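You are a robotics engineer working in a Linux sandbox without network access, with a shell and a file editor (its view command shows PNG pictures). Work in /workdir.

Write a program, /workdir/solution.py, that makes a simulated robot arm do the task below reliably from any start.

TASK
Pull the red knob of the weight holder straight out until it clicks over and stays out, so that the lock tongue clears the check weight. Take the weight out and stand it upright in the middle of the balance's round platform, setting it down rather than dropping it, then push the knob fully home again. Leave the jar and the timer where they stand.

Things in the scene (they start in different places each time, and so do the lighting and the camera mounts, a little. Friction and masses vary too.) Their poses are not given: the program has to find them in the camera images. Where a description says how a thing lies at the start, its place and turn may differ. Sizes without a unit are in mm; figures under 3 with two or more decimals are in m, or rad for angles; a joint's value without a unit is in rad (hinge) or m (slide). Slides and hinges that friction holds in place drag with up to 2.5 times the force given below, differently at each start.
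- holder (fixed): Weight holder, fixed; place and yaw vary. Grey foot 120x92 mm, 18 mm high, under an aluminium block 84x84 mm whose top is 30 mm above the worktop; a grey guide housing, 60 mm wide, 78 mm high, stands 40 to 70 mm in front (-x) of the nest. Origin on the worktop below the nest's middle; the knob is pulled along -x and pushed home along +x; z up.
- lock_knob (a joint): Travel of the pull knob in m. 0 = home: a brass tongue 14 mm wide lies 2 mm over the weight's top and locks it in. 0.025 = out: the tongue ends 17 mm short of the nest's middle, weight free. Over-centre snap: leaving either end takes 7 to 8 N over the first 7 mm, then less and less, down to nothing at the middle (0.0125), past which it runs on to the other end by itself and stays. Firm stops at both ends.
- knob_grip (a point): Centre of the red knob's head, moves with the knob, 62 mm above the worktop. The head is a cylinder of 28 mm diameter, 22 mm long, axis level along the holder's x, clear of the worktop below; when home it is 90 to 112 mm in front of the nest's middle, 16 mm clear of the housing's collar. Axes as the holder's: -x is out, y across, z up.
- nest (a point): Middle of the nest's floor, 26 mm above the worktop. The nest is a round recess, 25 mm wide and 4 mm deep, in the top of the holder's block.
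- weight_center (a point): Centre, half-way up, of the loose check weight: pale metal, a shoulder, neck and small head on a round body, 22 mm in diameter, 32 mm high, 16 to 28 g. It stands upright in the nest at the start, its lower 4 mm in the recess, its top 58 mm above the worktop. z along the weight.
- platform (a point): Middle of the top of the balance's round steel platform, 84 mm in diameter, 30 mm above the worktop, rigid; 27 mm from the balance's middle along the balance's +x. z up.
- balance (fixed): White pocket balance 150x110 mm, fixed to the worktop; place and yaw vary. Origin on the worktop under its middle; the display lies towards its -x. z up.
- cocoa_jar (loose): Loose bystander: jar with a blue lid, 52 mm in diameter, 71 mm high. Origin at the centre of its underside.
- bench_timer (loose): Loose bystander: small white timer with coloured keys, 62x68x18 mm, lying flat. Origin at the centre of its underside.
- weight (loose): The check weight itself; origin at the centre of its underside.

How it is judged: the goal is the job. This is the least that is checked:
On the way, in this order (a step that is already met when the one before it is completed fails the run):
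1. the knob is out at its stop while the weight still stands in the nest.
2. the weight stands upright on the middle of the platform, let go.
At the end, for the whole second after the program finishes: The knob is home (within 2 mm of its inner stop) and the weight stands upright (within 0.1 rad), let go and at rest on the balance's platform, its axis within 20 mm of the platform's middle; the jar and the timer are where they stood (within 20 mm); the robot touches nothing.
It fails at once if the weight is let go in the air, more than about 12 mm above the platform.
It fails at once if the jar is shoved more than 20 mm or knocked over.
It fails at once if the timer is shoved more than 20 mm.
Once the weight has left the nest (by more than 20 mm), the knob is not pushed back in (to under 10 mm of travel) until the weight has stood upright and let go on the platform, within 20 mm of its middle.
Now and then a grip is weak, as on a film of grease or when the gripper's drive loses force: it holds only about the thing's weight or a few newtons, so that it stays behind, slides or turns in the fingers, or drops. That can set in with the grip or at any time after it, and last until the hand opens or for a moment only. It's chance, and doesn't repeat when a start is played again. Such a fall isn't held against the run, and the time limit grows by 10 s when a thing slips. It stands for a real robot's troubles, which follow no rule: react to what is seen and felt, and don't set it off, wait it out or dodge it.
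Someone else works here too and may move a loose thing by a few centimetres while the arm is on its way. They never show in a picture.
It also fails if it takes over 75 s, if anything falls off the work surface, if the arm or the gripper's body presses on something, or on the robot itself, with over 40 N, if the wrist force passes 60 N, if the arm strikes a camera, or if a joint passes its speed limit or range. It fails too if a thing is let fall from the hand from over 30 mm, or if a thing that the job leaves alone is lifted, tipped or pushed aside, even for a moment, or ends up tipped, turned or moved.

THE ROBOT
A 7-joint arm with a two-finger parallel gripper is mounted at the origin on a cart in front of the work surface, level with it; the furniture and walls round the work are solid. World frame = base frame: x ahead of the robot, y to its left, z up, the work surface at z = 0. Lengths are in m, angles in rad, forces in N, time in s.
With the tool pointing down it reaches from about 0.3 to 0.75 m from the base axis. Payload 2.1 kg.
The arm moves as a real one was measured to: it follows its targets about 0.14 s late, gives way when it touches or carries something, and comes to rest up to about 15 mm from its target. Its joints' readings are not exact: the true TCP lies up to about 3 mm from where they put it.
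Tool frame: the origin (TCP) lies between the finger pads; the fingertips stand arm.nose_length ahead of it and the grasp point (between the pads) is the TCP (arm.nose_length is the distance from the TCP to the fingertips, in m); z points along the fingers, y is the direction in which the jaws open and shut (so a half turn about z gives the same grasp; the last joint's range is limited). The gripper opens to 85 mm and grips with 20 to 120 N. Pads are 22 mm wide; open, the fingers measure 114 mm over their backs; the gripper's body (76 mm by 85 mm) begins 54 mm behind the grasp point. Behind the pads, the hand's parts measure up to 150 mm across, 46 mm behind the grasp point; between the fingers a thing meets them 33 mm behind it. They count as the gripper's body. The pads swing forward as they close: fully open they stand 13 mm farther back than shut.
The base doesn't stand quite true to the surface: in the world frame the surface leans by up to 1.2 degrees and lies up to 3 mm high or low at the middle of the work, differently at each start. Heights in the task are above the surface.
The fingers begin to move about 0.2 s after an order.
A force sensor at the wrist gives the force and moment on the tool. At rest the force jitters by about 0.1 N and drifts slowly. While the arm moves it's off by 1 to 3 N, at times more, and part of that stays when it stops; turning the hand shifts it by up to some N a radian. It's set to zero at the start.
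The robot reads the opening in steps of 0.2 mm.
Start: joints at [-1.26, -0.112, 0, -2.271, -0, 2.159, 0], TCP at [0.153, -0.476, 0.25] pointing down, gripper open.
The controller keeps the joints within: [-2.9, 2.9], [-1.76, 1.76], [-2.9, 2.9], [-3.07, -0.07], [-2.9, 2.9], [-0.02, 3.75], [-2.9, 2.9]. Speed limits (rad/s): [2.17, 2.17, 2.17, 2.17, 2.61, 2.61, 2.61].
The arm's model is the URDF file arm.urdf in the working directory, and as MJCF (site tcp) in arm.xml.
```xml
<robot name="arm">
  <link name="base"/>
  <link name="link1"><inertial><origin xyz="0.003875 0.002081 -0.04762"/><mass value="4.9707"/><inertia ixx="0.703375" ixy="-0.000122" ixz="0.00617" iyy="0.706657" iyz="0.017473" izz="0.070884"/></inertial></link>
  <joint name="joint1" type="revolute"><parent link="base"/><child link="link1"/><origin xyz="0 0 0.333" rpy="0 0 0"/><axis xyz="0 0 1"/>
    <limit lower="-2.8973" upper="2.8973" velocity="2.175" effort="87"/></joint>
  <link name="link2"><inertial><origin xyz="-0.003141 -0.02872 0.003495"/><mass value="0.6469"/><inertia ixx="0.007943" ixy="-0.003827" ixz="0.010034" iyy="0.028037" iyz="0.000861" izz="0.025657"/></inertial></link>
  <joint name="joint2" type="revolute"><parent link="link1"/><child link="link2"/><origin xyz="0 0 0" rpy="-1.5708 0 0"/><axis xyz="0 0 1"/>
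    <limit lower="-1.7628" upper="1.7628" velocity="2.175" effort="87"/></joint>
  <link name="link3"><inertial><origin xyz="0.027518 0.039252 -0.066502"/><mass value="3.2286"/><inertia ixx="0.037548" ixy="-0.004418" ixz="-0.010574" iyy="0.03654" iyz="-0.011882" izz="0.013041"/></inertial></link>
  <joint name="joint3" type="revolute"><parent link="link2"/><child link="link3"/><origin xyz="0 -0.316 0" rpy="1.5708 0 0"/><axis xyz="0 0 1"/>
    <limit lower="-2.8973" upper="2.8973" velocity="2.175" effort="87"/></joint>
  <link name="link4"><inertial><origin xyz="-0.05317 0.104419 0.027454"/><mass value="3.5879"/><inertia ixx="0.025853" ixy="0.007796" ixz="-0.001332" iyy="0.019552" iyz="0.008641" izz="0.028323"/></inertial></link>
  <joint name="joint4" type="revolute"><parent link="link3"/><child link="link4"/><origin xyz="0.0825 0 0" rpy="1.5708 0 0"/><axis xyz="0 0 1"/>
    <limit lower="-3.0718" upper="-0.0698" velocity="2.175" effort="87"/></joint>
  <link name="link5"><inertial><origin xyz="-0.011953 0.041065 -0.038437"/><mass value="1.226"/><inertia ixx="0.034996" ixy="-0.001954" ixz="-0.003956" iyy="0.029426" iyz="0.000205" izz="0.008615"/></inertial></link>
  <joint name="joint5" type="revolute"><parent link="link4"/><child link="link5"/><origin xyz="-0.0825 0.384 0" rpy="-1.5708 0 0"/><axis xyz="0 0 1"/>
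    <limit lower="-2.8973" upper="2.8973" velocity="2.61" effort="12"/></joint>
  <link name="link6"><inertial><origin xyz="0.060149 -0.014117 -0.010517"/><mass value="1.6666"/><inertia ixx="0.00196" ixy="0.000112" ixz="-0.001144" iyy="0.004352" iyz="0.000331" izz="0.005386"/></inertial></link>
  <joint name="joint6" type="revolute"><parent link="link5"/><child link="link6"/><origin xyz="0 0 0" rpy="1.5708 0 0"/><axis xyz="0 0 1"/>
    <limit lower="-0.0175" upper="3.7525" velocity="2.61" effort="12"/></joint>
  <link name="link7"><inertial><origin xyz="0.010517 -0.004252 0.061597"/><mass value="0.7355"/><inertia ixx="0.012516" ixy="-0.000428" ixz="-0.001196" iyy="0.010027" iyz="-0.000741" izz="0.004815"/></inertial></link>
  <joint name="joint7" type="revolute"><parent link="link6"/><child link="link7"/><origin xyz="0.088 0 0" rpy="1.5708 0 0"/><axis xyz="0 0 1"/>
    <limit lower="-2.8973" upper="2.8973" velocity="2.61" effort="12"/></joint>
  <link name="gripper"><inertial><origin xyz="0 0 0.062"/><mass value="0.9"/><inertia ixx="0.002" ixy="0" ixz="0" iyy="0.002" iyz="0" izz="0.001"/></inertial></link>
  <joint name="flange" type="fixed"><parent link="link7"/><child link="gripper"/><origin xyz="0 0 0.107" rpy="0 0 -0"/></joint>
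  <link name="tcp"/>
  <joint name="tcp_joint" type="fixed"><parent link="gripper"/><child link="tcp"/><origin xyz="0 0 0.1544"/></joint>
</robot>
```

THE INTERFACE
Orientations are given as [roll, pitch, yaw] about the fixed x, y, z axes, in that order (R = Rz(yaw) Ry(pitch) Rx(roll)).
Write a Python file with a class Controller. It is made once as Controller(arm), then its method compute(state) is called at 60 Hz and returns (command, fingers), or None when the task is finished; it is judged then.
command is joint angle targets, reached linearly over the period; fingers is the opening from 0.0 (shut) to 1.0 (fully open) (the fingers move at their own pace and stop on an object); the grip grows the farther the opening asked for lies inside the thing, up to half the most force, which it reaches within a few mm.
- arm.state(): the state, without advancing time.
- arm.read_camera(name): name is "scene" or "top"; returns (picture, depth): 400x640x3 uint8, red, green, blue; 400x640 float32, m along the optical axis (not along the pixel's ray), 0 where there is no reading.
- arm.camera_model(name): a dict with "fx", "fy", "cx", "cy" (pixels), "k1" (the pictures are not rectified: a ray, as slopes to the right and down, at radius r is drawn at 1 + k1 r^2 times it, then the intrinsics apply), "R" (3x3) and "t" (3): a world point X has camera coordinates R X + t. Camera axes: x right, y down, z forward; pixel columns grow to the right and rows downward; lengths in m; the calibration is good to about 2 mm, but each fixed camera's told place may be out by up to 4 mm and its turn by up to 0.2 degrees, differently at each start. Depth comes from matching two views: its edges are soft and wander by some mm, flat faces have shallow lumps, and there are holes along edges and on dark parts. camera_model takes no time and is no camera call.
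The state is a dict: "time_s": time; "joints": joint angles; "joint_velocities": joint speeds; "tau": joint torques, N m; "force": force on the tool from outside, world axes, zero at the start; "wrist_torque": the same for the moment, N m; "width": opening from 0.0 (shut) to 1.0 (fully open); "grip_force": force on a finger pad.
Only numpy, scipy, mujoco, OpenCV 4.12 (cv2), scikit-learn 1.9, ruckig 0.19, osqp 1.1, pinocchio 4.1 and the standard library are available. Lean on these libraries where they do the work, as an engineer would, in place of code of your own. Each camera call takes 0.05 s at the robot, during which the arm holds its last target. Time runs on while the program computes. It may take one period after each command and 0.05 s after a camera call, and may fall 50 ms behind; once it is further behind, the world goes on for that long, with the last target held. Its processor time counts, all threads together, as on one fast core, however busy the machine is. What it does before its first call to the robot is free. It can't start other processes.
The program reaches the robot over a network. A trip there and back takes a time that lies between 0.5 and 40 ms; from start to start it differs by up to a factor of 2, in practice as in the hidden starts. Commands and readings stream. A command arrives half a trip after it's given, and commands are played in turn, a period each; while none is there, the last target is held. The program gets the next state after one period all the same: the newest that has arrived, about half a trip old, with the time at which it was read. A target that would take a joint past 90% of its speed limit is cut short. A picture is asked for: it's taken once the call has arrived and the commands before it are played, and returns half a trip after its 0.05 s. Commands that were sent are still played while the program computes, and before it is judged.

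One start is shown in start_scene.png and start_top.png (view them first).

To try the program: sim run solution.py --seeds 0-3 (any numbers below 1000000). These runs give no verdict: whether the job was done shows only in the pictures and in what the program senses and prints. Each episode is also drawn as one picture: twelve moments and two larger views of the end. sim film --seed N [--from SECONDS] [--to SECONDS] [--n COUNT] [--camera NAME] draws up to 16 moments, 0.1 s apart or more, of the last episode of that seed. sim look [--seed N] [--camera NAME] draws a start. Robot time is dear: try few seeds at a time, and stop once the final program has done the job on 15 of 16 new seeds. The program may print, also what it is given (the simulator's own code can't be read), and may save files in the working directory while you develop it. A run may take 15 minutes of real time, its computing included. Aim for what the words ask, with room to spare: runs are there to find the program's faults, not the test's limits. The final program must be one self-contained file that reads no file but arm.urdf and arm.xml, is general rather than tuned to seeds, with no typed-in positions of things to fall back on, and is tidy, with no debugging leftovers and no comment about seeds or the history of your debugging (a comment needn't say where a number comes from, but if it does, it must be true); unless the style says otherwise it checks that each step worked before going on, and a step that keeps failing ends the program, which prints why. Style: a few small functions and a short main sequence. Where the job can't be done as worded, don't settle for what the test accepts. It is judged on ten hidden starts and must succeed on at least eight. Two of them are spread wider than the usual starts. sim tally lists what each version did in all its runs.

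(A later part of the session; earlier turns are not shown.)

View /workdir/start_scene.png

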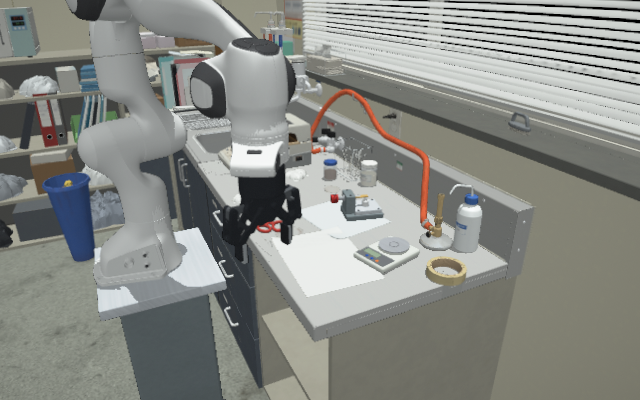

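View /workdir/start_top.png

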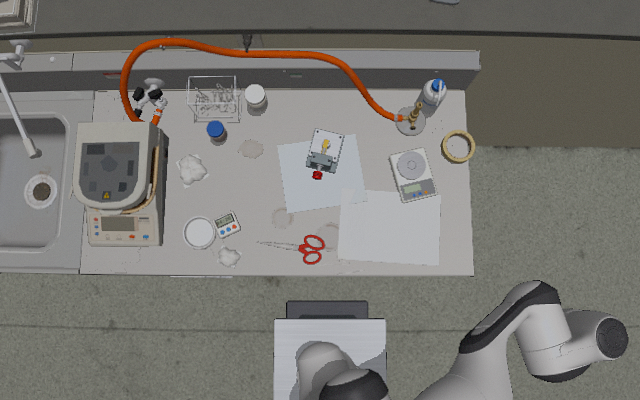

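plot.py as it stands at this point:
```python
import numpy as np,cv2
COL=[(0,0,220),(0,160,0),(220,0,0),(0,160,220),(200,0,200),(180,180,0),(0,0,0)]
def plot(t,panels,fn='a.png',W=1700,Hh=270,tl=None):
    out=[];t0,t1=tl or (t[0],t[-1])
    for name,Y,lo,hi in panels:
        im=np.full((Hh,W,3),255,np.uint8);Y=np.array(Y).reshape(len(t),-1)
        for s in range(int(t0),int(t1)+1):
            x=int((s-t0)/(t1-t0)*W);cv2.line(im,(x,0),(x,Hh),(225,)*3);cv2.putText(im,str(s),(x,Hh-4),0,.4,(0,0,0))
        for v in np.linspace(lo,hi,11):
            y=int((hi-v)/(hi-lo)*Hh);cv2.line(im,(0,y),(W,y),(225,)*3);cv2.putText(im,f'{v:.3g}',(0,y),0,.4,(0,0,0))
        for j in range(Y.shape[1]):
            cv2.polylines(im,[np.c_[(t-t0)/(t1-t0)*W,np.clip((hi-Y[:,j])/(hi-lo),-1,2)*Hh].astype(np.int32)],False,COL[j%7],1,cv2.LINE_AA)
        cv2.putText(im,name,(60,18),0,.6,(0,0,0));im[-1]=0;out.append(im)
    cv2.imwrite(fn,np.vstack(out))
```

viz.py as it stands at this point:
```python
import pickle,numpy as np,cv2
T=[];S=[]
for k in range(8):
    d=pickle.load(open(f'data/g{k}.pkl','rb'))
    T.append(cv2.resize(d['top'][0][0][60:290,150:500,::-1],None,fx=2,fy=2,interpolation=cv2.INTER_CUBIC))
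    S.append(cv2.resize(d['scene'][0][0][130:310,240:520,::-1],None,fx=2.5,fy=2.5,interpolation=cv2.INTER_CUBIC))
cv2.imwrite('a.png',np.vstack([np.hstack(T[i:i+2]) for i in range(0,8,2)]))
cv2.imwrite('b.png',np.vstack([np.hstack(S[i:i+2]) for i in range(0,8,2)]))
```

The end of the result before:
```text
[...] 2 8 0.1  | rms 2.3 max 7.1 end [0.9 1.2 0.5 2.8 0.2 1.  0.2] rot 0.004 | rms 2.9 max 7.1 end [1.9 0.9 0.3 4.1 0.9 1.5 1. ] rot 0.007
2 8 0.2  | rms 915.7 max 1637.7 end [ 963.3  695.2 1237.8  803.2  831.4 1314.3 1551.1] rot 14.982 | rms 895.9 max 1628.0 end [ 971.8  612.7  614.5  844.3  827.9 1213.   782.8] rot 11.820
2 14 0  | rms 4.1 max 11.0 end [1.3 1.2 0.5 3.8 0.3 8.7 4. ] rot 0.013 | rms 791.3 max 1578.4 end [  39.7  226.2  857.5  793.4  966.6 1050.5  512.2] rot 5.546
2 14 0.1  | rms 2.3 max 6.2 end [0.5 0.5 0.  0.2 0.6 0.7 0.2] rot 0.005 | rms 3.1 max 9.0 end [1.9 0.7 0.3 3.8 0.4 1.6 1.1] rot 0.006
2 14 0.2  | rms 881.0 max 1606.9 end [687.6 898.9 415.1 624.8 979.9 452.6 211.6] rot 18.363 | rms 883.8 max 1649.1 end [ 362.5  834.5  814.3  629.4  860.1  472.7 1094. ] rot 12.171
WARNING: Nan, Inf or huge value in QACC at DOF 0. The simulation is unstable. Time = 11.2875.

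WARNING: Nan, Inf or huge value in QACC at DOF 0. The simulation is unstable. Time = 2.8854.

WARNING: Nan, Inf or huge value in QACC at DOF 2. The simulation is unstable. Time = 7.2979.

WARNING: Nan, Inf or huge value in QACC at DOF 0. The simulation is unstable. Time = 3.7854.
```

```bash
cd /workdir; cat > p1.py <<'E'
"""Unlock the weight holder, stand the check weight on the balance, lock the holder again.

Positions are in the bench frame: the base frame, tipped and raised so that the worktop is z = 0.
The top camera finds the holder and the balance; touching the holder removes the offset between
camera and arm. Steps are generators that yield one arm command per period.
"""
from collections import deque

import cv2
import mujoco
import numpy as np
from scipy.optimize import minimize
from scipy.spatial.transform import Rotation

DT = 1 / 60
X, Y, Z = np.eye(3)
FULL_OPENING = 0.085
PAD_HALF_WIDTH = 0.011
WORK_AREA = np.array([[0.27, -0.42], [0.80, 0.42]])

# Holder frame, knob home.
KNOB = np.array([-0.101, 0, 0.062])
KNOB_DIAMETER, KNOB_LENGTH, KNOB_TRAVEL = 0.028, 0.022, 0.025
HOUSING_TOP = np.array([-0.055, 0, 0.078])
NEST = np.array([0, 0, 0.026])
BLOCK_TOP = 0.030

# Balance frame.
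PLATFORM = np.array([0.027, 0, 0.030])
PLATFORM_RADIUS = 0.042

WEIGHT_DIAMETER, WEIGHT_HEIGHT = 0.022, 0.032


class Failed(Exception):
    """The job cannot go on."""


class Frame:
    """A rigid frame; calling it takes its own coordinates to its parent's."""

    def __init__(self, origin, axes):
        self.origin, self.axes = np.array(origin, float), axes

    def __call__(self, points):
        return np.asarray(points) @ self.axes.T + self.origin

    def local(self, points):
        return (np.asarray(points) - self.origin) @ self.axes


def turn(axis, angle):
    return Rotation.from_rotvec(axis * angle).as_matrix()


def on_bench(x, y, yaw):
    return Frame([x, y, 0], turn(Z, yaw))


def grid(xs, ys, z):
    return np.array([[x, y, z] for x in xs for y in ys])


# ---------------------------------------------------------------- seeing

class Camera:
    """A fixed camera, expressed in the bench frame that its own depth picture shows."""

    def __init__(self, arm, name):
        self.arm, self.name = arm, name
        model = arm.camera_model(name)
        self.focal = np.array([model["fx"], model["fy"]])
        self.centre = np.array([model["cx"], model["cy"]])
        self.k1 = model["k1"]
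        axes = np.array(model["R"]).T
        self.pose = Frame(-axes @ model["t"], axes)
        drawn = (np.dstack(np.meshgrid(np.arange(640), np.arange(400))) - self.centre) / self.focal
        slope = drawn
        for _ in range(5):
            slope = drawn / (1 + self.k1 * (slope ** 2).sum(-1, keepdims=True))
        self.rays = np.dstack([slope, np.ones((400, 640))])

    def read(self, count):
        """Colour and depth, each the mean of several pictures; depth is NaN in holes."""
        colours, depths = zip(*(self.arm.read_camera(self.name) for _ in range(count)))
        seen = np.count_nonzero(depths, axis=0)
        depth = np.where(seen > count / 2, np.sum(depths, 0) / np.maximum(seen, 1), np.nan)
        return np.mean(colours, 0, dtype=np.float32), depth.astype(np.float32)

    def cloud(self, depth):
        return self.pose(self.rays * depth[..., None])

    def level(self, depth):
        """Fit the worktop, refer the camera to it, and return the bench frame."""
        points = self.cloud(depth)[::2, ::2]
        points = points[in_work_area(points) & (np.abs(points[..., 2]) < 0.025)]
        if len(points) < 500:
            raise Failed(f"the {self.name} camera does not see the worktop")
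        terms, near = np.c_[points[:, :2], np.ones(len(points))], slice(None)
        for band in (0.010, 0.005, 0.003, 0.003):
            plane = np.linalg.lstsq(terms[near], points[near, 2], rcond=None)[0]
            near = np.abs(terms @ plane - points[:, 2]) < band
        bench = Frame(plane[2] * Z, turn(X, plane[1]) @ turn(Y, -plane[0]))
        self.pose = Frame(bench.local(self.pose.origin), bench.axes.T @ self.pose.axes)
        return bench

    def project(self, points):
        p = self.pose.local(points)
        slope = p[..., :2] / p[..., 2:]
        return slope * (1 + self.k1 * (slope ** 2).sum(-1, keepdims=True)) * self.focal + self.centre

    def sample(self, image, points):
        """The image's values where the points are drawn."""
        pixels = self.project(points).astype(np.float32)
        values = cv2.remap(image, pixels.reshape(-1, pixels.shape[-2], 2), None, cv2.INTER_LINEAR)
        return values.reshape(pixels.shape[:-1] + image.shape[2:])


def in_work_area(points):
    return np.all((points[..., :2] > WORK_AREA[0]) & (points[..., :2] < WORK_AREA[1]), axis=-1)


def blur(image, sigma):
    return cv2.GaussianBlur(image.astype(np.float32), (0, 0), sigma)


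def colour_cues(colour):
    """Images that are high where a pixel is of the named kind, whatever the brightness."""
    r, g, b = cv2.split(colour / (colour.mean(-1, keepdims=True) + 10))
    grey = colour.mean(-1)
    dark = cv2.morphologyEx(grey, cv2.MORPH_BLACKHAT, np.ones((4, 4), np.uint8), anchor=(-1, -1))
    dark = cv2.morphologyEx(grey, cv2.MORPH_BLACKHAT, np.ones((5, 5), np.uint8))
    cues = {"red": r - 2 * np.maximum(g, b) + np.minimum(g, b), "yellow": 2 * (np.minimum(r, g) - b),
            "green": 6 * (g - np.maximum(r, b)), "blue": 2 * (b - r), "orange": 1.5 * (r - b),
            "dark": 3 * dark / (grey + dark + 1)}
    return {name: np.clip(cue, 0, 1) for name, cue in cues.items()}
E
sed -i '/np.ones((4, 4)/d' p1.py
cat > t1.py <<'E'
from p1 import *
import pickle
class A:
    def __init__(s,d): s.d=d;s.i=0
    def camera_model(s,n): return s.d[n+'_m']
    def read_camera(s,n): s.i+=1;return s.d[n][s.i%len(s.d[n])]
if __name__=='__main__':
  B=[(.598,-.16,6.3,0,0),(.618,.075,-5.6,0,0),(.548,-.067,-13.9,0,0),(.675,.006,-26.8,.013,.014),(.647,-.084,-12.6,.005,0),(.589,.058,-17.7,0,0),(.68,.048,6.6,.018,0),(.627,.167,19,0,0)]
  dy=[4,2,-5,14,-2,-3,-3,-4];o=[];acc=[]
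  for k in range(8):
    a=A(pickle.load(open(f'data/g{k}.pkl','rb')));c=Camera(a,'top');im,D=c.read(3);b=c.level(D);cu=colour_cues(im)
    f=on_bench(*B[k][:2],np.radians(B[k][2]));p=f([B[k][3],B[k][4],0]);ang=np.linspace(0,2*np.pi,24,endpoint=False)
    ring=np.c_[.013*np.cos(ang),.013*np.sin(ang),0*ang+.03];dk=blur(cu['dark'],.7)
    G=grid(np.arange(-.006,.006,.0005),np.arange(-.006,.006,.0005),0);s=c.sample(dk,p+G[:,None]+ring).mean(1);p=p+G[s.argmax()]
    f=on_bench(p[0],p[1],np.radians(B[k][2]+dy[k]));f.origin-=.027*f.axes[:,0]
    R=c.rays@c.pose.axes.T;P=f.local(c.pose.origin+R*((.023-c.pose.origin[2])/R[...,2:]));m=(abs(P[...,0]+.045)<.028)&(abs(P[...,1])<.048)
    print(k,s.max().round(2),[(n,(np.average(P[m],0,cu[n][m]*(cu[n][m]>.5*cu[n][m].max()))[:2]*1e3).round(1).tolist(),round(float(cu[n][m].max()),2)) for n in('green','blue','orange')])
    if k in(1,4,6): o.append(np.vstack([cv2.resize(cu[n][90:250,200:480],None,fx=2,fy=2) for n in cu]))
  cv2.imwrite('a.png',np.hstack(o)*255)
E
python3 t1.py
```

View /workdir/a.png

```text
0 0.18 [('green', [-39.8, 15.9], 0.63), ('blue', [-60.4, 8.0], 1.0), ('orange', [-59.5, -19.4], 1.0)]
1 0.18 [('green', [-40.1, 16.6], 0.51), ('blue', [-59.8, 8.0], 1.0), ('orange', [-59.6, -19.2], 1.0)]
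2 0.15 [('green', [-40.1, 17.4], 0.59), ('blue', [-59.8, 9.4], 1.0), ('orange', [-60.9, -17.6], 1.0)]
3 0.3 [('green', [-39.6, 19.2], 0.51), ('blue', [-59.4, 10.9], 1.0), ('orange', [-60.7, -15.5], 1.0)]
4 0.23 [('green', [-40.7, 16.8], 0.53), ('blue', [-60.8, 8.4], 1.0), ('orange', [-60.7, -18.9], 1.0)]
5 0.19 [('green', [-39.3, 15.9], 0.38), ('blue', [-58.9, 7.3], 1.0), ('orange', [-58.9, -19.2], 1.0)]
6 0.2 [('green', [-39.7, 15.2], 0.45), ('blue', [-59.4, 5.3], 1.0), ('orange', [-59.1, -20.3], 1.0)]
7 0.23 [('green', [-40.5, 16.1], 0.57), ('blue', [-60.7, 7.5], 1.0), ('orange', [-60.3, -19.4], 1.0)]
[ WARN:0@0.956] global loadsave.cpp:1063 imwrite_ Unsupported depth image for selected encoder is fallbacked to CV_8U.
```

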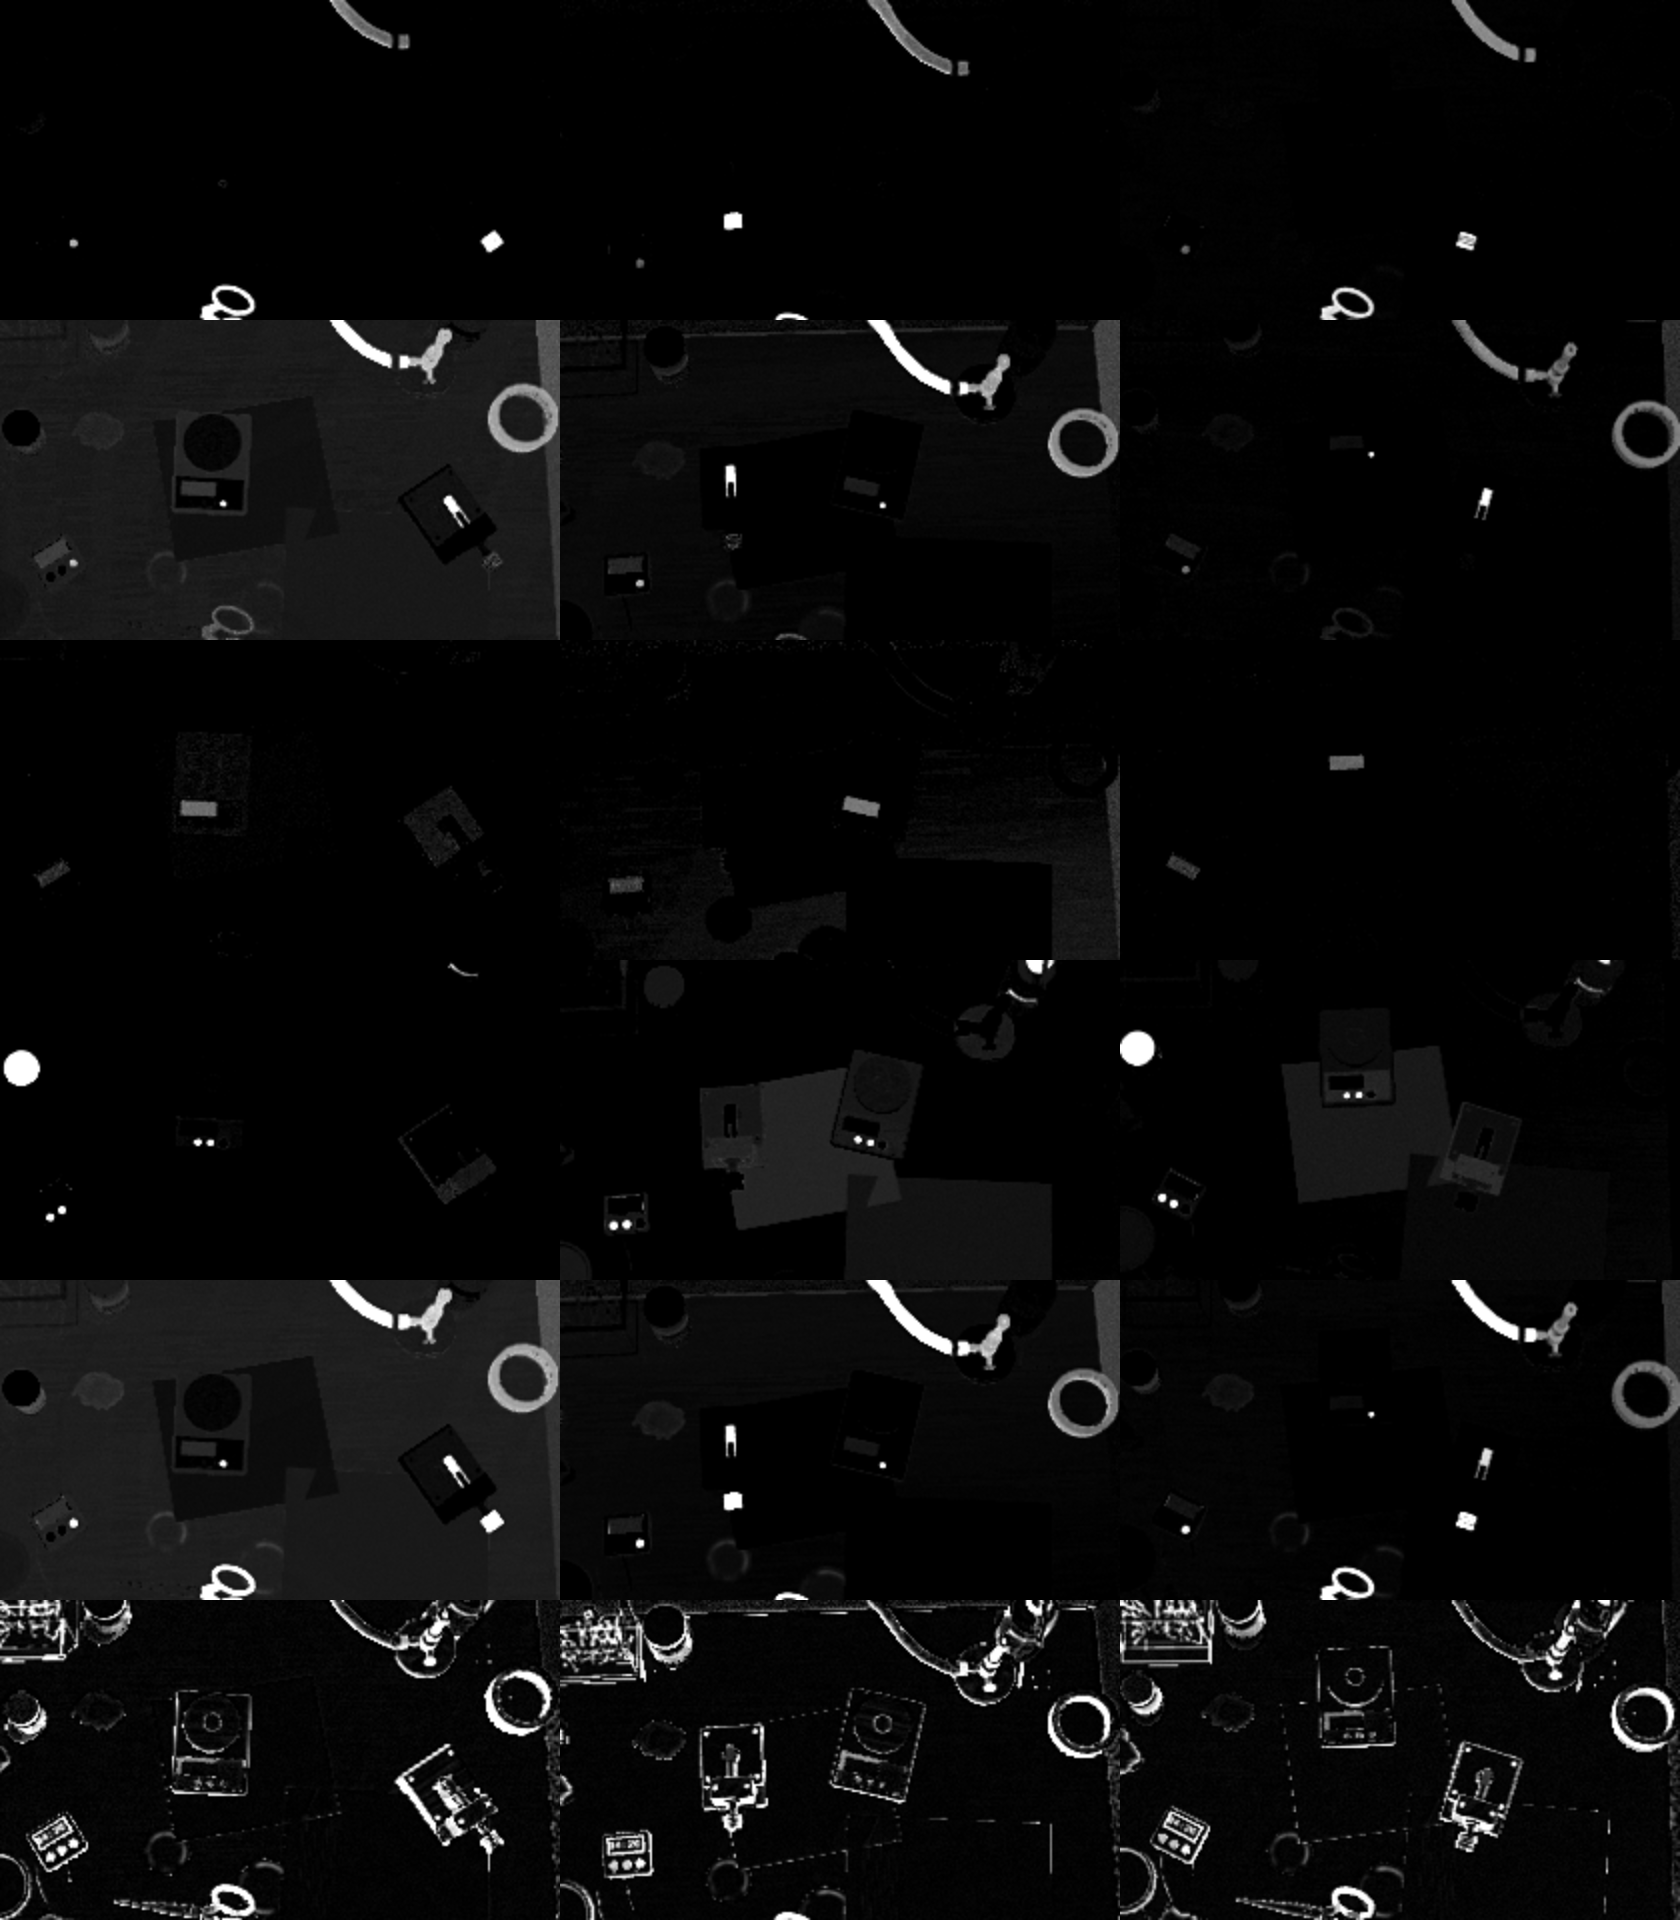

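```bash
cd /workdir; cat > p2.py <<'E'


# What the top camera sees of a fixture: (cue, points) marks, the first a single small blob,
# and points on its upper faces and on the worktop round it.
RING = np.linspace(0, 2 * np.pi, 16, endpoint=False)
HOLDER_MARKS = [
    ("red", KNOB + grid((-0.007, 0, 0.007), (-0.01, 0, 0.01), 0)),
    ("yellow", grid((-0.014, -0.005, 0.004), (-0.004, 0.004), 0.062)),
    ("dark", np.r_[grid((-0.034, 0.034), (-0.034, 0.034), BLOCK_TOP), grid([-0.055], (-0.022, 0.022), 0.078)])]
HOLDER_SHAPE = np.r_[grid((-0.01, 0.025), (-0.028, 0.028), BLOCK_TOP), grid([-0.055], (-0.015, 0, 0.015), 0.078)]
BALANCE_MARKS = [
    ("blue", grid([-0.060], [0], 0.023)),
    ("blue", grid([-0.060], [0.018], 0.023)),
    ("orange", grid([-0.060], [-0.018], 0.023)),
    ("green", grid((-0.046, -0.034), np.linspace(-0.004, 0.038, 5), 0.023)),
    ("dark", PLATFORM + 0.013 * np.c_[np.cos(RING), np.sin(RING), 0 * RING])]
BALANCE_SHAPE = np.r_[PLATFORM + grid((-0.02, 0, 0.02), (-0.02, 0.02), 0), grid((-0.055, -0.03), (-0.04, 0.04), 0.021)]


def locate(name, camera, cues, heights, marks, shape):
    """The frame of a fixture: the place and yaw at which its marks and shape match best."""
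    soft = {cue: blur(cues[cue], 0.9) for cue, _ in marks}

    def match(pose):
        frame = on_bench(*pose)
        misfit = camera.sample(heights, frame(shape)) - shape[:, 2]
        return (np.mean([camera.sample(soft[cue], frame(points)).mean() for cue, points in marks]),
                np.exp(-(misfit / 0.015) ** 2).mean())

    cue, anchor = marks[0][0], marks[0][1].mean(0)
    guesses = []
    for blob in blobs(camera, cues[cue] > 0.4, anchor[2]):
        if in_work_area(blob):
            guesses += [(*(blob - turn(Z, yaw) @ anchor)[:2], yaw) for yaw in np.radians(np.arange(-180, 180, 6))]
    if not guesses:
        raise Failed(f"no {name} in the top picture")
    guess = np.array(max(guesses, key=lambda pose: np.prod(match(pose))))
    simplex = guess + np.r_[[[0, 0, 0]], np.diag([0.002, 0.002, 0.04])]
    pose = minimize(lambda p: -match(p)[0], guess, method="Nelder-Mead",
                    options={"initial_simplex": simplex, "xatol": 2e-4}).x
    colour_match, shape_match = match(pose)
    if colour_match < 0.2 or shape_match < 0.6:
        raise Failed(f"nothing in the top picture looks like the {name}")
    return on_bench(*pose)


def blobs(camera, mask, height):
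    """The centres of a mask's patches, as points at the given height."""
    _, _, _, centres = cv2.connectedComponentsWithStats(mask.astype(np.uint8))
    points = []
    for centre in centres[1:]:
        ray = camera.pose.axes @ cv2.getRectSubPix(camera.rays, (1, 1), tuple(centre))[0, 0]
        points.append(camera.pose.origin + ray * (height - camera.pose.origin[2]) / ray[2])
    return points
E
sed -i 's/self.rays = np.dstack(\[slope, np.ones((400, 640))\])/self.rays = np.dstack([slope, np.ones((400, 640))]).astype(np.float32)/' p1.py
cat p1.py p2.py > pp.py
cat > t2.py <<'E'
from t1 import A
from pp import *
import pickle,time
o=[]
for k in range(8):
    a=A(pickle.load(open(f'data/g{k}.pkl','rb')));t=time.time();c=Camera(a,'top');t1=time.time();im,D=c.read(3);b=c.level(D);cu=colour_cues(im);H=np.nan_to_num(c.cloud(D)[...,2]).astype(np.float32);t2=time.time()
    h=locate('h',c,cu,H,HOLDER_MARKS,HOLDER_SHAPE);b=locate('b',c,cu,H,BALANCE_MARKS,BALANCE_SHAPE);print(k,t1-t,t2-t1,time.time()-t2)
    for f,mk,sh,z in((h,HOLDER_MARKS,HOLDER_SHAPE,.03 if k%2 else .062),(b,BALANCE_MARKS,BALANCE_SHAPE,.03)):
        print('  ',f.origin.round(4),np.degrees(np.arctan2(f.axes[1,0],f.axes[0,0])).round(1),[round(float(c.sample(blur(cu[n],.9),f(p)).mean()),2) for n,p in mk],np.exp(-((c.sample(H,f(sh))-sh[:,2])/.015)**2).mean().round(2))
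        x0=.027*(f is b)
        gx,gy=np.meshgrid(np.arange(.07,-.13,-.0005)+x0,np.arange(.08,-.08,-.0005),indexing='ij');v=c.sample(im,f(np.dstack([gx,gy,0*gx+z]))).astype(np.uint8)[...,::-1].copy();v[140,::3]=(255,0,0);v[::3,160]=(255,0,0);o.append(v)
cv2.imwrite('a.png',np.vstack([np.hstack(o[i:i+4]) for i in range(0,16,4)]))
E
python3 t2.py
```

View /workdir/a.png

```text
0 0.0354001522064209 0.032629966735839844 0.08955669403076172
   [0.5731 0.2302 0.    ] 11.8 [0.87, 0.77, 0.58] 0.99
   [ 0.572  -0.1639  0.    ] 13.1 [0.84, 0.86, 0.81, 0.47, 0.14] 0.97
1 0.03154587745666504 0.024019241333007812 0.10114288330078125
   [ 0.5209 -0.2517  0.    ] 33.2 [0.84, 0.79, 0.59] 0.98
   [0.5913 0.078  0.    ] -1.9 [0.82, 0.83, 0.81, 0.39, 0.15] 0.98
2 0.02667975425720215 0.02350783348083496 0.10643172264099121
   [0.5356 0.2063 0.    ] -9.1 [0.82, 0.78, 0.59] 0.97
   [ 0.5272 -0.0616  0.    ] -20.2 [0.78, 0.79, 0.83, 0.46, 0.13] 0.96
3 0.02619147300720215 0.02654099464416504 0.1143648624420166
   [ 0.5358 -0.2838  0.    ] 1.3 [0.86, 0.78, 0.6] 0.98
   [0.6679 0.0188 0.    ] -13.5 [0.81, 0.72, 0.7, 0.38, 0.25] 0.97
4 0.02602076530456543 0.02326369285583496 0.09686589241027832
   [0.6117 0.1307 0.    ] 1.5 [0.81, 0.77, 0.59] 0.96
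   [ 0.6255 -0.0811  0.    ] -13.5 [0.82, 0.8, 0.76, 0.42, 0.2] 0.98
5 0.026851892471313477 0.02391672134399414 0.09883570671081543
   [ 0.4901 -0.222   0.    ] -2.5 [0.8, 0.77, 0.58] 0.89
   [0.5619 0.0646 0.    ] -20.0 [0.81, 0.84, 0.78, 0.3, 0.15] 0.95
6 0.029416799545288086 0.025753259658813477 0.11990499496459961
   [ 0.5507 -0.1415  0.    ] -16.2 [0.63, 0.72, 0.58] 0.97
   [0.6717 0.046  0.    ] 5.0 [0.86, 0.74, 0.62, 0.34, 0.16] 0.97
7 0.026807308197021484 0.026129961013793945 0.09176492691040039
   [ 0.5727 -0.0328  0.    ] 3.4 [0.81, 0.83, 0.62] 0.97
   [0.6026 0.161  0.    ] 17.8 [0.88, 0.87, 0.78, 0.44, 0.17] 0.96
```

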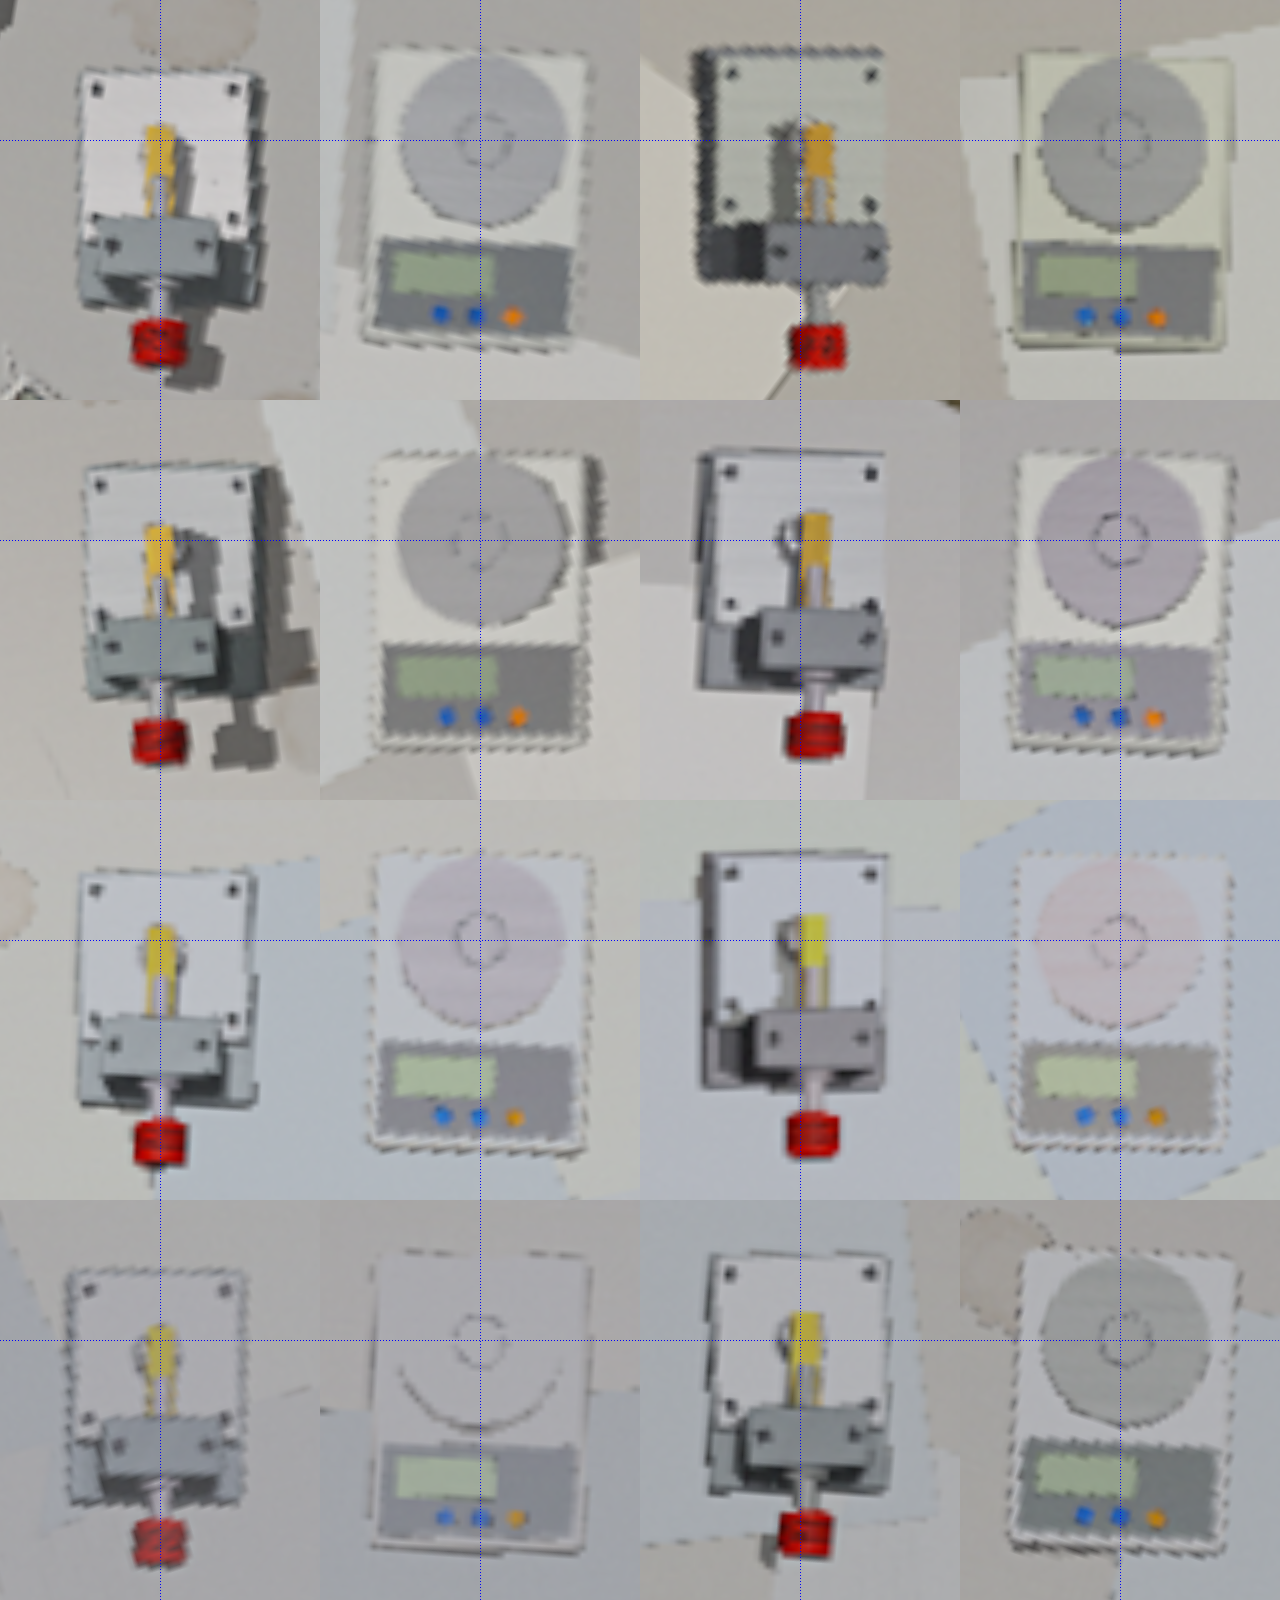

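```bash
cd /workdir; sed -i 's/^# and points on its upper faces and on the worktop round it./# and points on its upper faces./' p2.py
cat > p3.py <<'E'


# ---------------------------------------------------------------- moving

class Hand:
    """Cartesian motion of the gripper, with feedback on the joints against the arm's friction."""

    LAG = 10  # periods from a command to the reading that shows it
    P_GAIN, I_GAIN, D_GAIN = 1.2, 4.0, 0.07

    def __init__(self, arm):
        self.model = mujoco.MjModel.from_xml_path("arm.xml")
        self.data = mujoco.MjData(self.model)
        self.nose = arm.nose_length
        self.opening = FULL_OPENING
        self.forces = deque(maxlen=12)
        self.force_zero = np.zeros(3)
        self.trim = np.zeros(7)

    def start(self, bench):
        self.bench = bench
        self.plan = deque([np.array(self.state["joints"])] * (self.LAG + 1), maxlen=self.LAG + 1)
        self.goal, self.attitude, _ = self.kinematics(self.plan[-1])

    def sense(self, state):
        self.state = state
        self.forces.append(np.array(state["force"]))

    @property
    def position(self):
        return self.kinematics(self.state["joints"])[0]

    @property
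    def force(self):
        return (self.forces[-1] + self.forces[-2]) / 2 - self.force_zero

    @property
    def width(self):
        return self.state["width"] * FULL_OPENING

    def kinematics(self, joints):
        """The TCP's position, attitude and Jacobian, in the bench frame."""
        self.data.qpos[:] = joints
        mujoco.mj_kinematics(self.model, self.data)
        mujoco.mj_comPos(self.model, self.data)
        site, to_bench = self.data.site("tcp"), self.bench.axes.T
        linear, angular = np.zeros((2, 3, 7))
        mujoco.mj_jacSite(self.model, self.data, linear, angular, site.id)
        return (self.bench.local(site.xpos), to_bench @ site.xmat.reshape(3, 3),
                np.r_[to_bench @ linear, to_bench @ angular])

    def solve(self, joints, goal, attitude):
        """One damped step of inverse kinematics, easing the elbow towards upright."""
        position, now, jacobian = self.kinematics(joints)
        error = np.r_[goal - position, Rotation.from_matrix(attitude @ now.T).as_rotvec()]
        inverse = jacobian.T @ np.linalg.inv(jacobian @ jacobian.T + 1e-4 * np.eye(6))
        ease = -0.02 * joints[2] * np.eye(7)[2]
        return joints + ease + inverse @ (error - jacobian @ ease)

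    def command(self, touching=False):
        """This period's command. The integral term rests while the hand is held by something."""
        joints = self.solve(self.solve(self.plan[-1], self.goal, self.attitude), self.goal, self.attitude)
        low, high = self.model.jnt_range.T
        if np.any(joints < low + 0.05) or np.any(joints > high - 0.05):
            raise Failed("the move is out of the arm's range")
        if np.linalg.norm(self.force) > 45:
            raise Failed("the hand ran into something")
        self.plan.append(joints)
        error = self.plan[0] - self.state["joints"]
        speed_error = (self.plan[1] - self.plan[0]) / DT - self.state["joint_velocities"]
        if not touching:
            self.trim = np.clip(self.trim + self.I_GAIN * DT * np.clip(error, -0.01, 0.01), -0.06, 0.06)
        target = joints + self.trim + self.P_GAIN * error + self.D_GAIN * speed_error
        return np.clip(target, low + 0.02, high - 0.02), self.opening / FULL_OPENING

    def wait(self, seconds, touching=False):
        for _ in range(round(seconds / DT)):
            yield self.command(touching)

    def move(self, goal, attitude=None, speed=0.25):
        """A smooth straight move; speed is the mean speed of a long one."""
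        start, facing = self.goal, self.attitude
        spin = Rotation.from_matrix((facing if attitude is None else attitude) @ facing.T).as_rotvec()
        distance = np.linalg.norm(goal - start)
        duration = max(distance / speed, np.sqrt(distance / 0.17), np.linalg.norm(spin) / 0.8, 0.2)
        for u in np.linspace(0, 1, round(duration / DT) + 1)[1:]:
            share = u ** 3 * (10 - 15 * u + 6 * u ** 2)
            self.goal = start + share * (goal - start)
            self.attitude = Rotation.from_rotvec(share * spin).as_matrix() @ facing
            yield self.command()

    def settle(self, tolerance=0.001):
        """Wait for the hand to arrive, then take the force reading as zero."""
        yield from self.wait(0.2)
        calm = 0
        for _ in range(round(1.5 / DT)):
            calm = calm + 1 if np.linalg.norm(self.position - self.goal) < tolerance else 0
            if calm >= 5:
                break
            yield self.command()
        self.force_zero = np.mean(self.forces, 0)

    def fingers(self, opening, touching=False):
        """Set the opening and wait until the fingers have got there or stopped on something."""
        travel = abs(opening - self.width)
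        self.opening = opening
        yield from self.wait(0.35 + travel / 0.12, touching)

    def feel(self, direction, reach, force=4.0, speed=0.012, after=0.0):
        """Creep until something resists, at least `after` along. Returns whether anything did."""
        start, first_goal = self.position, self.goal
        while True:
            resistance, gone = -self.force @ direction, (self.position - start) @ direction
            if (resistance > force and gone >= after - 0.001) or resistance > 25:
                self.goal = self.goal + direction * ((self.position - self.goal) @ direction)
                return True
            if gone > reach or (self.goal - first_goal) @ direction > reach + 0.02:
                return False
            self.goal = self.goal + direction * speed * DT
            yield self.command(touching=after > 0)

    def give_way(self, axes, seconds):
        """Follow the force along the given axes."""
        for _ in range(round(seconds / DT)):
            self.goal = self.goal + np.clip(0.002 * axes @ (self.force @ axes), -0.02, 0.02) * DT
            yield self.command(touching=True)

    def calibrate(self, direction, point):
        """Shift the bench frame so that, along this direction, the TCP is now at the point."""
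        shift = direction * ((self.position - point) @ direction)
        if np.linalg.norm(shift) > 0.018:
            raise Failed("the holder is not where the camera saw it")
        self.bench = Frame(self.bench(shift), self.bench.axes)
        self.goal = self.goal - shift


def pointing_down(frame):
    """Fingers down, jaws along the frame's y."""
    return frame.axes @ turn(X, np.pi)
E
cat > p5.py <<'E'


# ---------------------------------------------------------------- the job

TRAVEL_HEIGHT = 0.115
KNOB_FACE = KNOB + [-KNOB_LENGTH / 2 - PAD_HALF_WIDTH, 0, 0.008]  # TCP, shut fingers against the knob


def go_over(hand, point, attitude):
    """Rise clear of everything, cross over and come down to the point."""
    height = max(TRAVEL_HEIGHT, point[2])
    if hand.goal[2] < height - 0.005:
        yield from hand.move(np.r_[hand.goal[:2], height])
    yield from hand.move(np.r_[point[:2], height], attitude, speed=0.3)
    if point[2] < height:
        yield from hand.settle(0.004)
        yield from hand.move(point)
    yield from hand.settle()


def touch_holder(hand, holder):
    """Find the holder's true height and fore-and-aft place with the shut fingers."""
    hand.opening = 0
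    on_housing = holder(HOUSING_TOP + hand.nose * Z)
    yield from go_over(hand, on_housing + 0.018 * Z, pointing_down(holder))
    if not (yield from hand.feel(-Z, 0.035, speed=0.015)):
        raise Failed("did not feel the holder's housing")
    hand.calibrate(Z, on_housing)
    yield from go_over(hand, holder(KNOB_FACE - 0.016 * X), pointing_down(holder))
    if not (yield from hand.feel(holder.axes[:, 0], 0.032, speed=0.015)):
        raise Failed("did not feel the knob")
    hand.calibrate(holder.axes[:, 0], holder(KNOB_FACE))
    yield from hand.move(holder(KNOB_FACE - 0.005 * X))


def pull_knob(hand, holder):
    along, across = holder.axes[:, 0], holder.axes[:, 1]
    yield from hand.fingers(0.058)
    yield from hand.move(holder(KNOB + 0.003 * Z))
    yield from hand.settle(0.0015)
    hand.opening = KNOB_DIAMETER - 0.008
    yield from hand.give_way(holder.axes[:, 1:], 1.2)
    print('knob', hand.width, hand.force, hand.state['grip_force'], holder.local(hand.position))
    hand.calibrate(across, holder(KNOB))
    r = yield from hand.feel(-along, KNOB_TRAVEL + 0.012, force=12, speed=0.02, after=KNOB_TRAVEL - 0.003)
    print('pulled', r, hand.width, hand.force, holder.local(hand.position))
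    yield from hand.give_way(holder.axes, 0.3)
    yield from hand.fingers(0.046, touching=True)


def job(arm, hand):
    top = Camera(arm, "top")
    colour, depth = top.read(6)
    hand.start(top.level(depth))
    cues, heights = colour_cues(colour), np.nan_to_num(top.cloud(depth)[..., 2]).astype(np.float32)
    holder = locate("holder", top, cues, heights, HOLDER_MARKS, HOLDER_SHAPE)
    balance = locate("balance", top, cues, heights, BALANCE_MARKS, BALANCE_SHAPE)
    b0=hand.bench.origin.copy()
    yield from touch_holder(hand, holder)
    yield from pull_knob(hand, holder)
    print('shift',(hand.bench.origin-b0)*1e3)
    grip = holder((BLOCK_TOP + 0.002 + hand.nose) * Z)
    yield from go_over(hand, grip, pointing_down(holder))
    snap('over')
    yield from hand.fingers(WEIGHT_DIAMETER - 0.008, touching=True)
    print('weight', hand.width, hand.force, hand.state['grip_force'], holder.local(hand.position))
    yield from hand.move(grip + 0.02 * Z, speed=0.03)
    snap('lifted')
    yield from hand.move(np.r_[balance(PLATFORM)[:2], grip[2] + 0.02],speed=.15)
    yield from hand.settle()
    r = yield from hand.feel(-Z, 0.03, force=3, speed=0.01)
    print('set', r, hand.width, hand.force, balance.local(hand.position))
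    yield from hand.fingers(0.046, touching=True)
    hand.opening = .046
    yield from hand.move(np.r_[hand.goal[:2], TRAVEL_HEIGHT])
    hand.opening = 0
    yield from go_over(hand, holder(KNOB_FACE - (KNOB_TRAVEL + 0.008) * X), pointing_down(holder))
    snap('front')
    r = yield from hand.feel(holder.axes[:, 0], KNOB_TRAVEL + 0.015, force=5, speed=0.02, after=KNOB_TRAVEL + 0.005)
    print('pushed', r, hand.force, holder.local(hand.position) - KNOB_FACE)
    yield from hand.move(holder(KNOB_FACE - 0.015 * X))
    yield from hand.move(np.r_[hand.goal[:2], TRAVEL_HEIGHT+.03])
    yield from hand.wait(.3)
    snap('end')


class Controller:
    def __init__(self, arm):
        self.hand = Hand(arm)
        self.steps = job(arm, self.hand)

    def compute(self, state):
        self.hand.sense(state)
        try:
            return next(self.steps, None)
        except Failed as reason:
            print(f"Stopped: {reason}.")
            return None
E
cat > devtail.py <<'E'

import pickle,os
_C=Controller
SN={}
def snap(n,k=1):
    SN[n]={c:[_ARM.read_camera(c) for _ in range(k)] for c in('top','scene')}
class Controller(_C):
    def __init__(s,arm):
        global _ARM
        _ARM=arm;s.log=[];s.reads=[]
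        rd=Camera.read
        def read(c,n):
            r=rd(c,n);s.reads.append((c.name,s.hand.state['time_s'],r[0].astype(np.float16),r[1],np.array(s.hand.state['joints'])));return r
        Camera.read=read
        super().__init__(arm)
    def compute(s,st):
        r=super().compute(st);h=s.hand
        if r is None:
            k=int(abs(_ARM.camera_model('top')['t'][0])*1e6)
            pickle.dump(dict(log=s.log,snap=SN,reads=s.reads,top_m=_ARM.camera_model('top'),scene_m=_ARM.camera_model('scene')),open(f'data/r{k}.pkl','wb'));print('log',k)
        else: s.log.append(np.r_[st['time_s'],h.position,h.goal,st['force']-h.force_zero,h.width,h.opening,st['grip_force'],h.plan[0]-st['joints'],h.position-h.kinematics(h.plan[0])[0]])
        return r
E
cat > pl.py <<'E'
import sys,pickle,numpy as np
from plot import plot
L=np.array(pickle.load(open(f'data/r{sys.argv[1]}.pkl','rb'))['log']);t=L[:,0]
plot(t,[('z',L[:,[3,6]]*1e3,30,130),('err',L[:,20:23]*1e3,-10,10),('qerr',L[:,13:20],-.025,.025),('F',L[:,7:10],-25,25),('w',np.c_[L[:,10:12]*1e3,L[:,12]],0,100)],tl=[float(a) for a in sys.argv[2:4]] or None)
E
cat p1.py p2.py p3.py p5.py devtail.py > dev.py; sim run dev.py --seeds 1
```

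```text
seed 1: stopped at 0.36 s: the program stopped with an error, or used up its computing time (0.36 s)
  peaks (forces smoothed over 0.04 s; joint_speed as a share of its limit): {'wrist_N': 0.05, 'joint_speed': 0.0}
  printed:
    Traceback (most recent call last):
      File "/workdir/dev.py", line 443, in compute
        r=super().compute(st);h=s.hand
      File "/workdir/dev.py", line 423, in compute
        return next(self.steps, None)
      File "/workdir/dev.py", line 387, in job
        yield from touch_holder(hand, holder)
      File "/workdir/dev.py", line 353, in touch_holder
        yield from go_over(hand, on_housing + 0.018 * Z, pointing_down(holder))
      File "/workdir/dev.py", line 342, in go_over
        yield from hand.move(np.r_[point[:2], height], attitude, speed=0.3)
      File "/workdir/dev.py", line 279, in move
        yield self.command()
              ~~~~~~~~~~~~^^
      File "/workdir/dev.py", line 255, in command
        if np.linalg.norm(self.force) > 45:
                          ^^^^^^^^^^
      File "/workdir/dev.py", line 224, in force
        return (self.forces[-1] + self.forces[-2]) / 2 - self.force_zero
                                  ~~~~~~~~~~~^^^^
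    IndexError: deque index out of range
1 run
```

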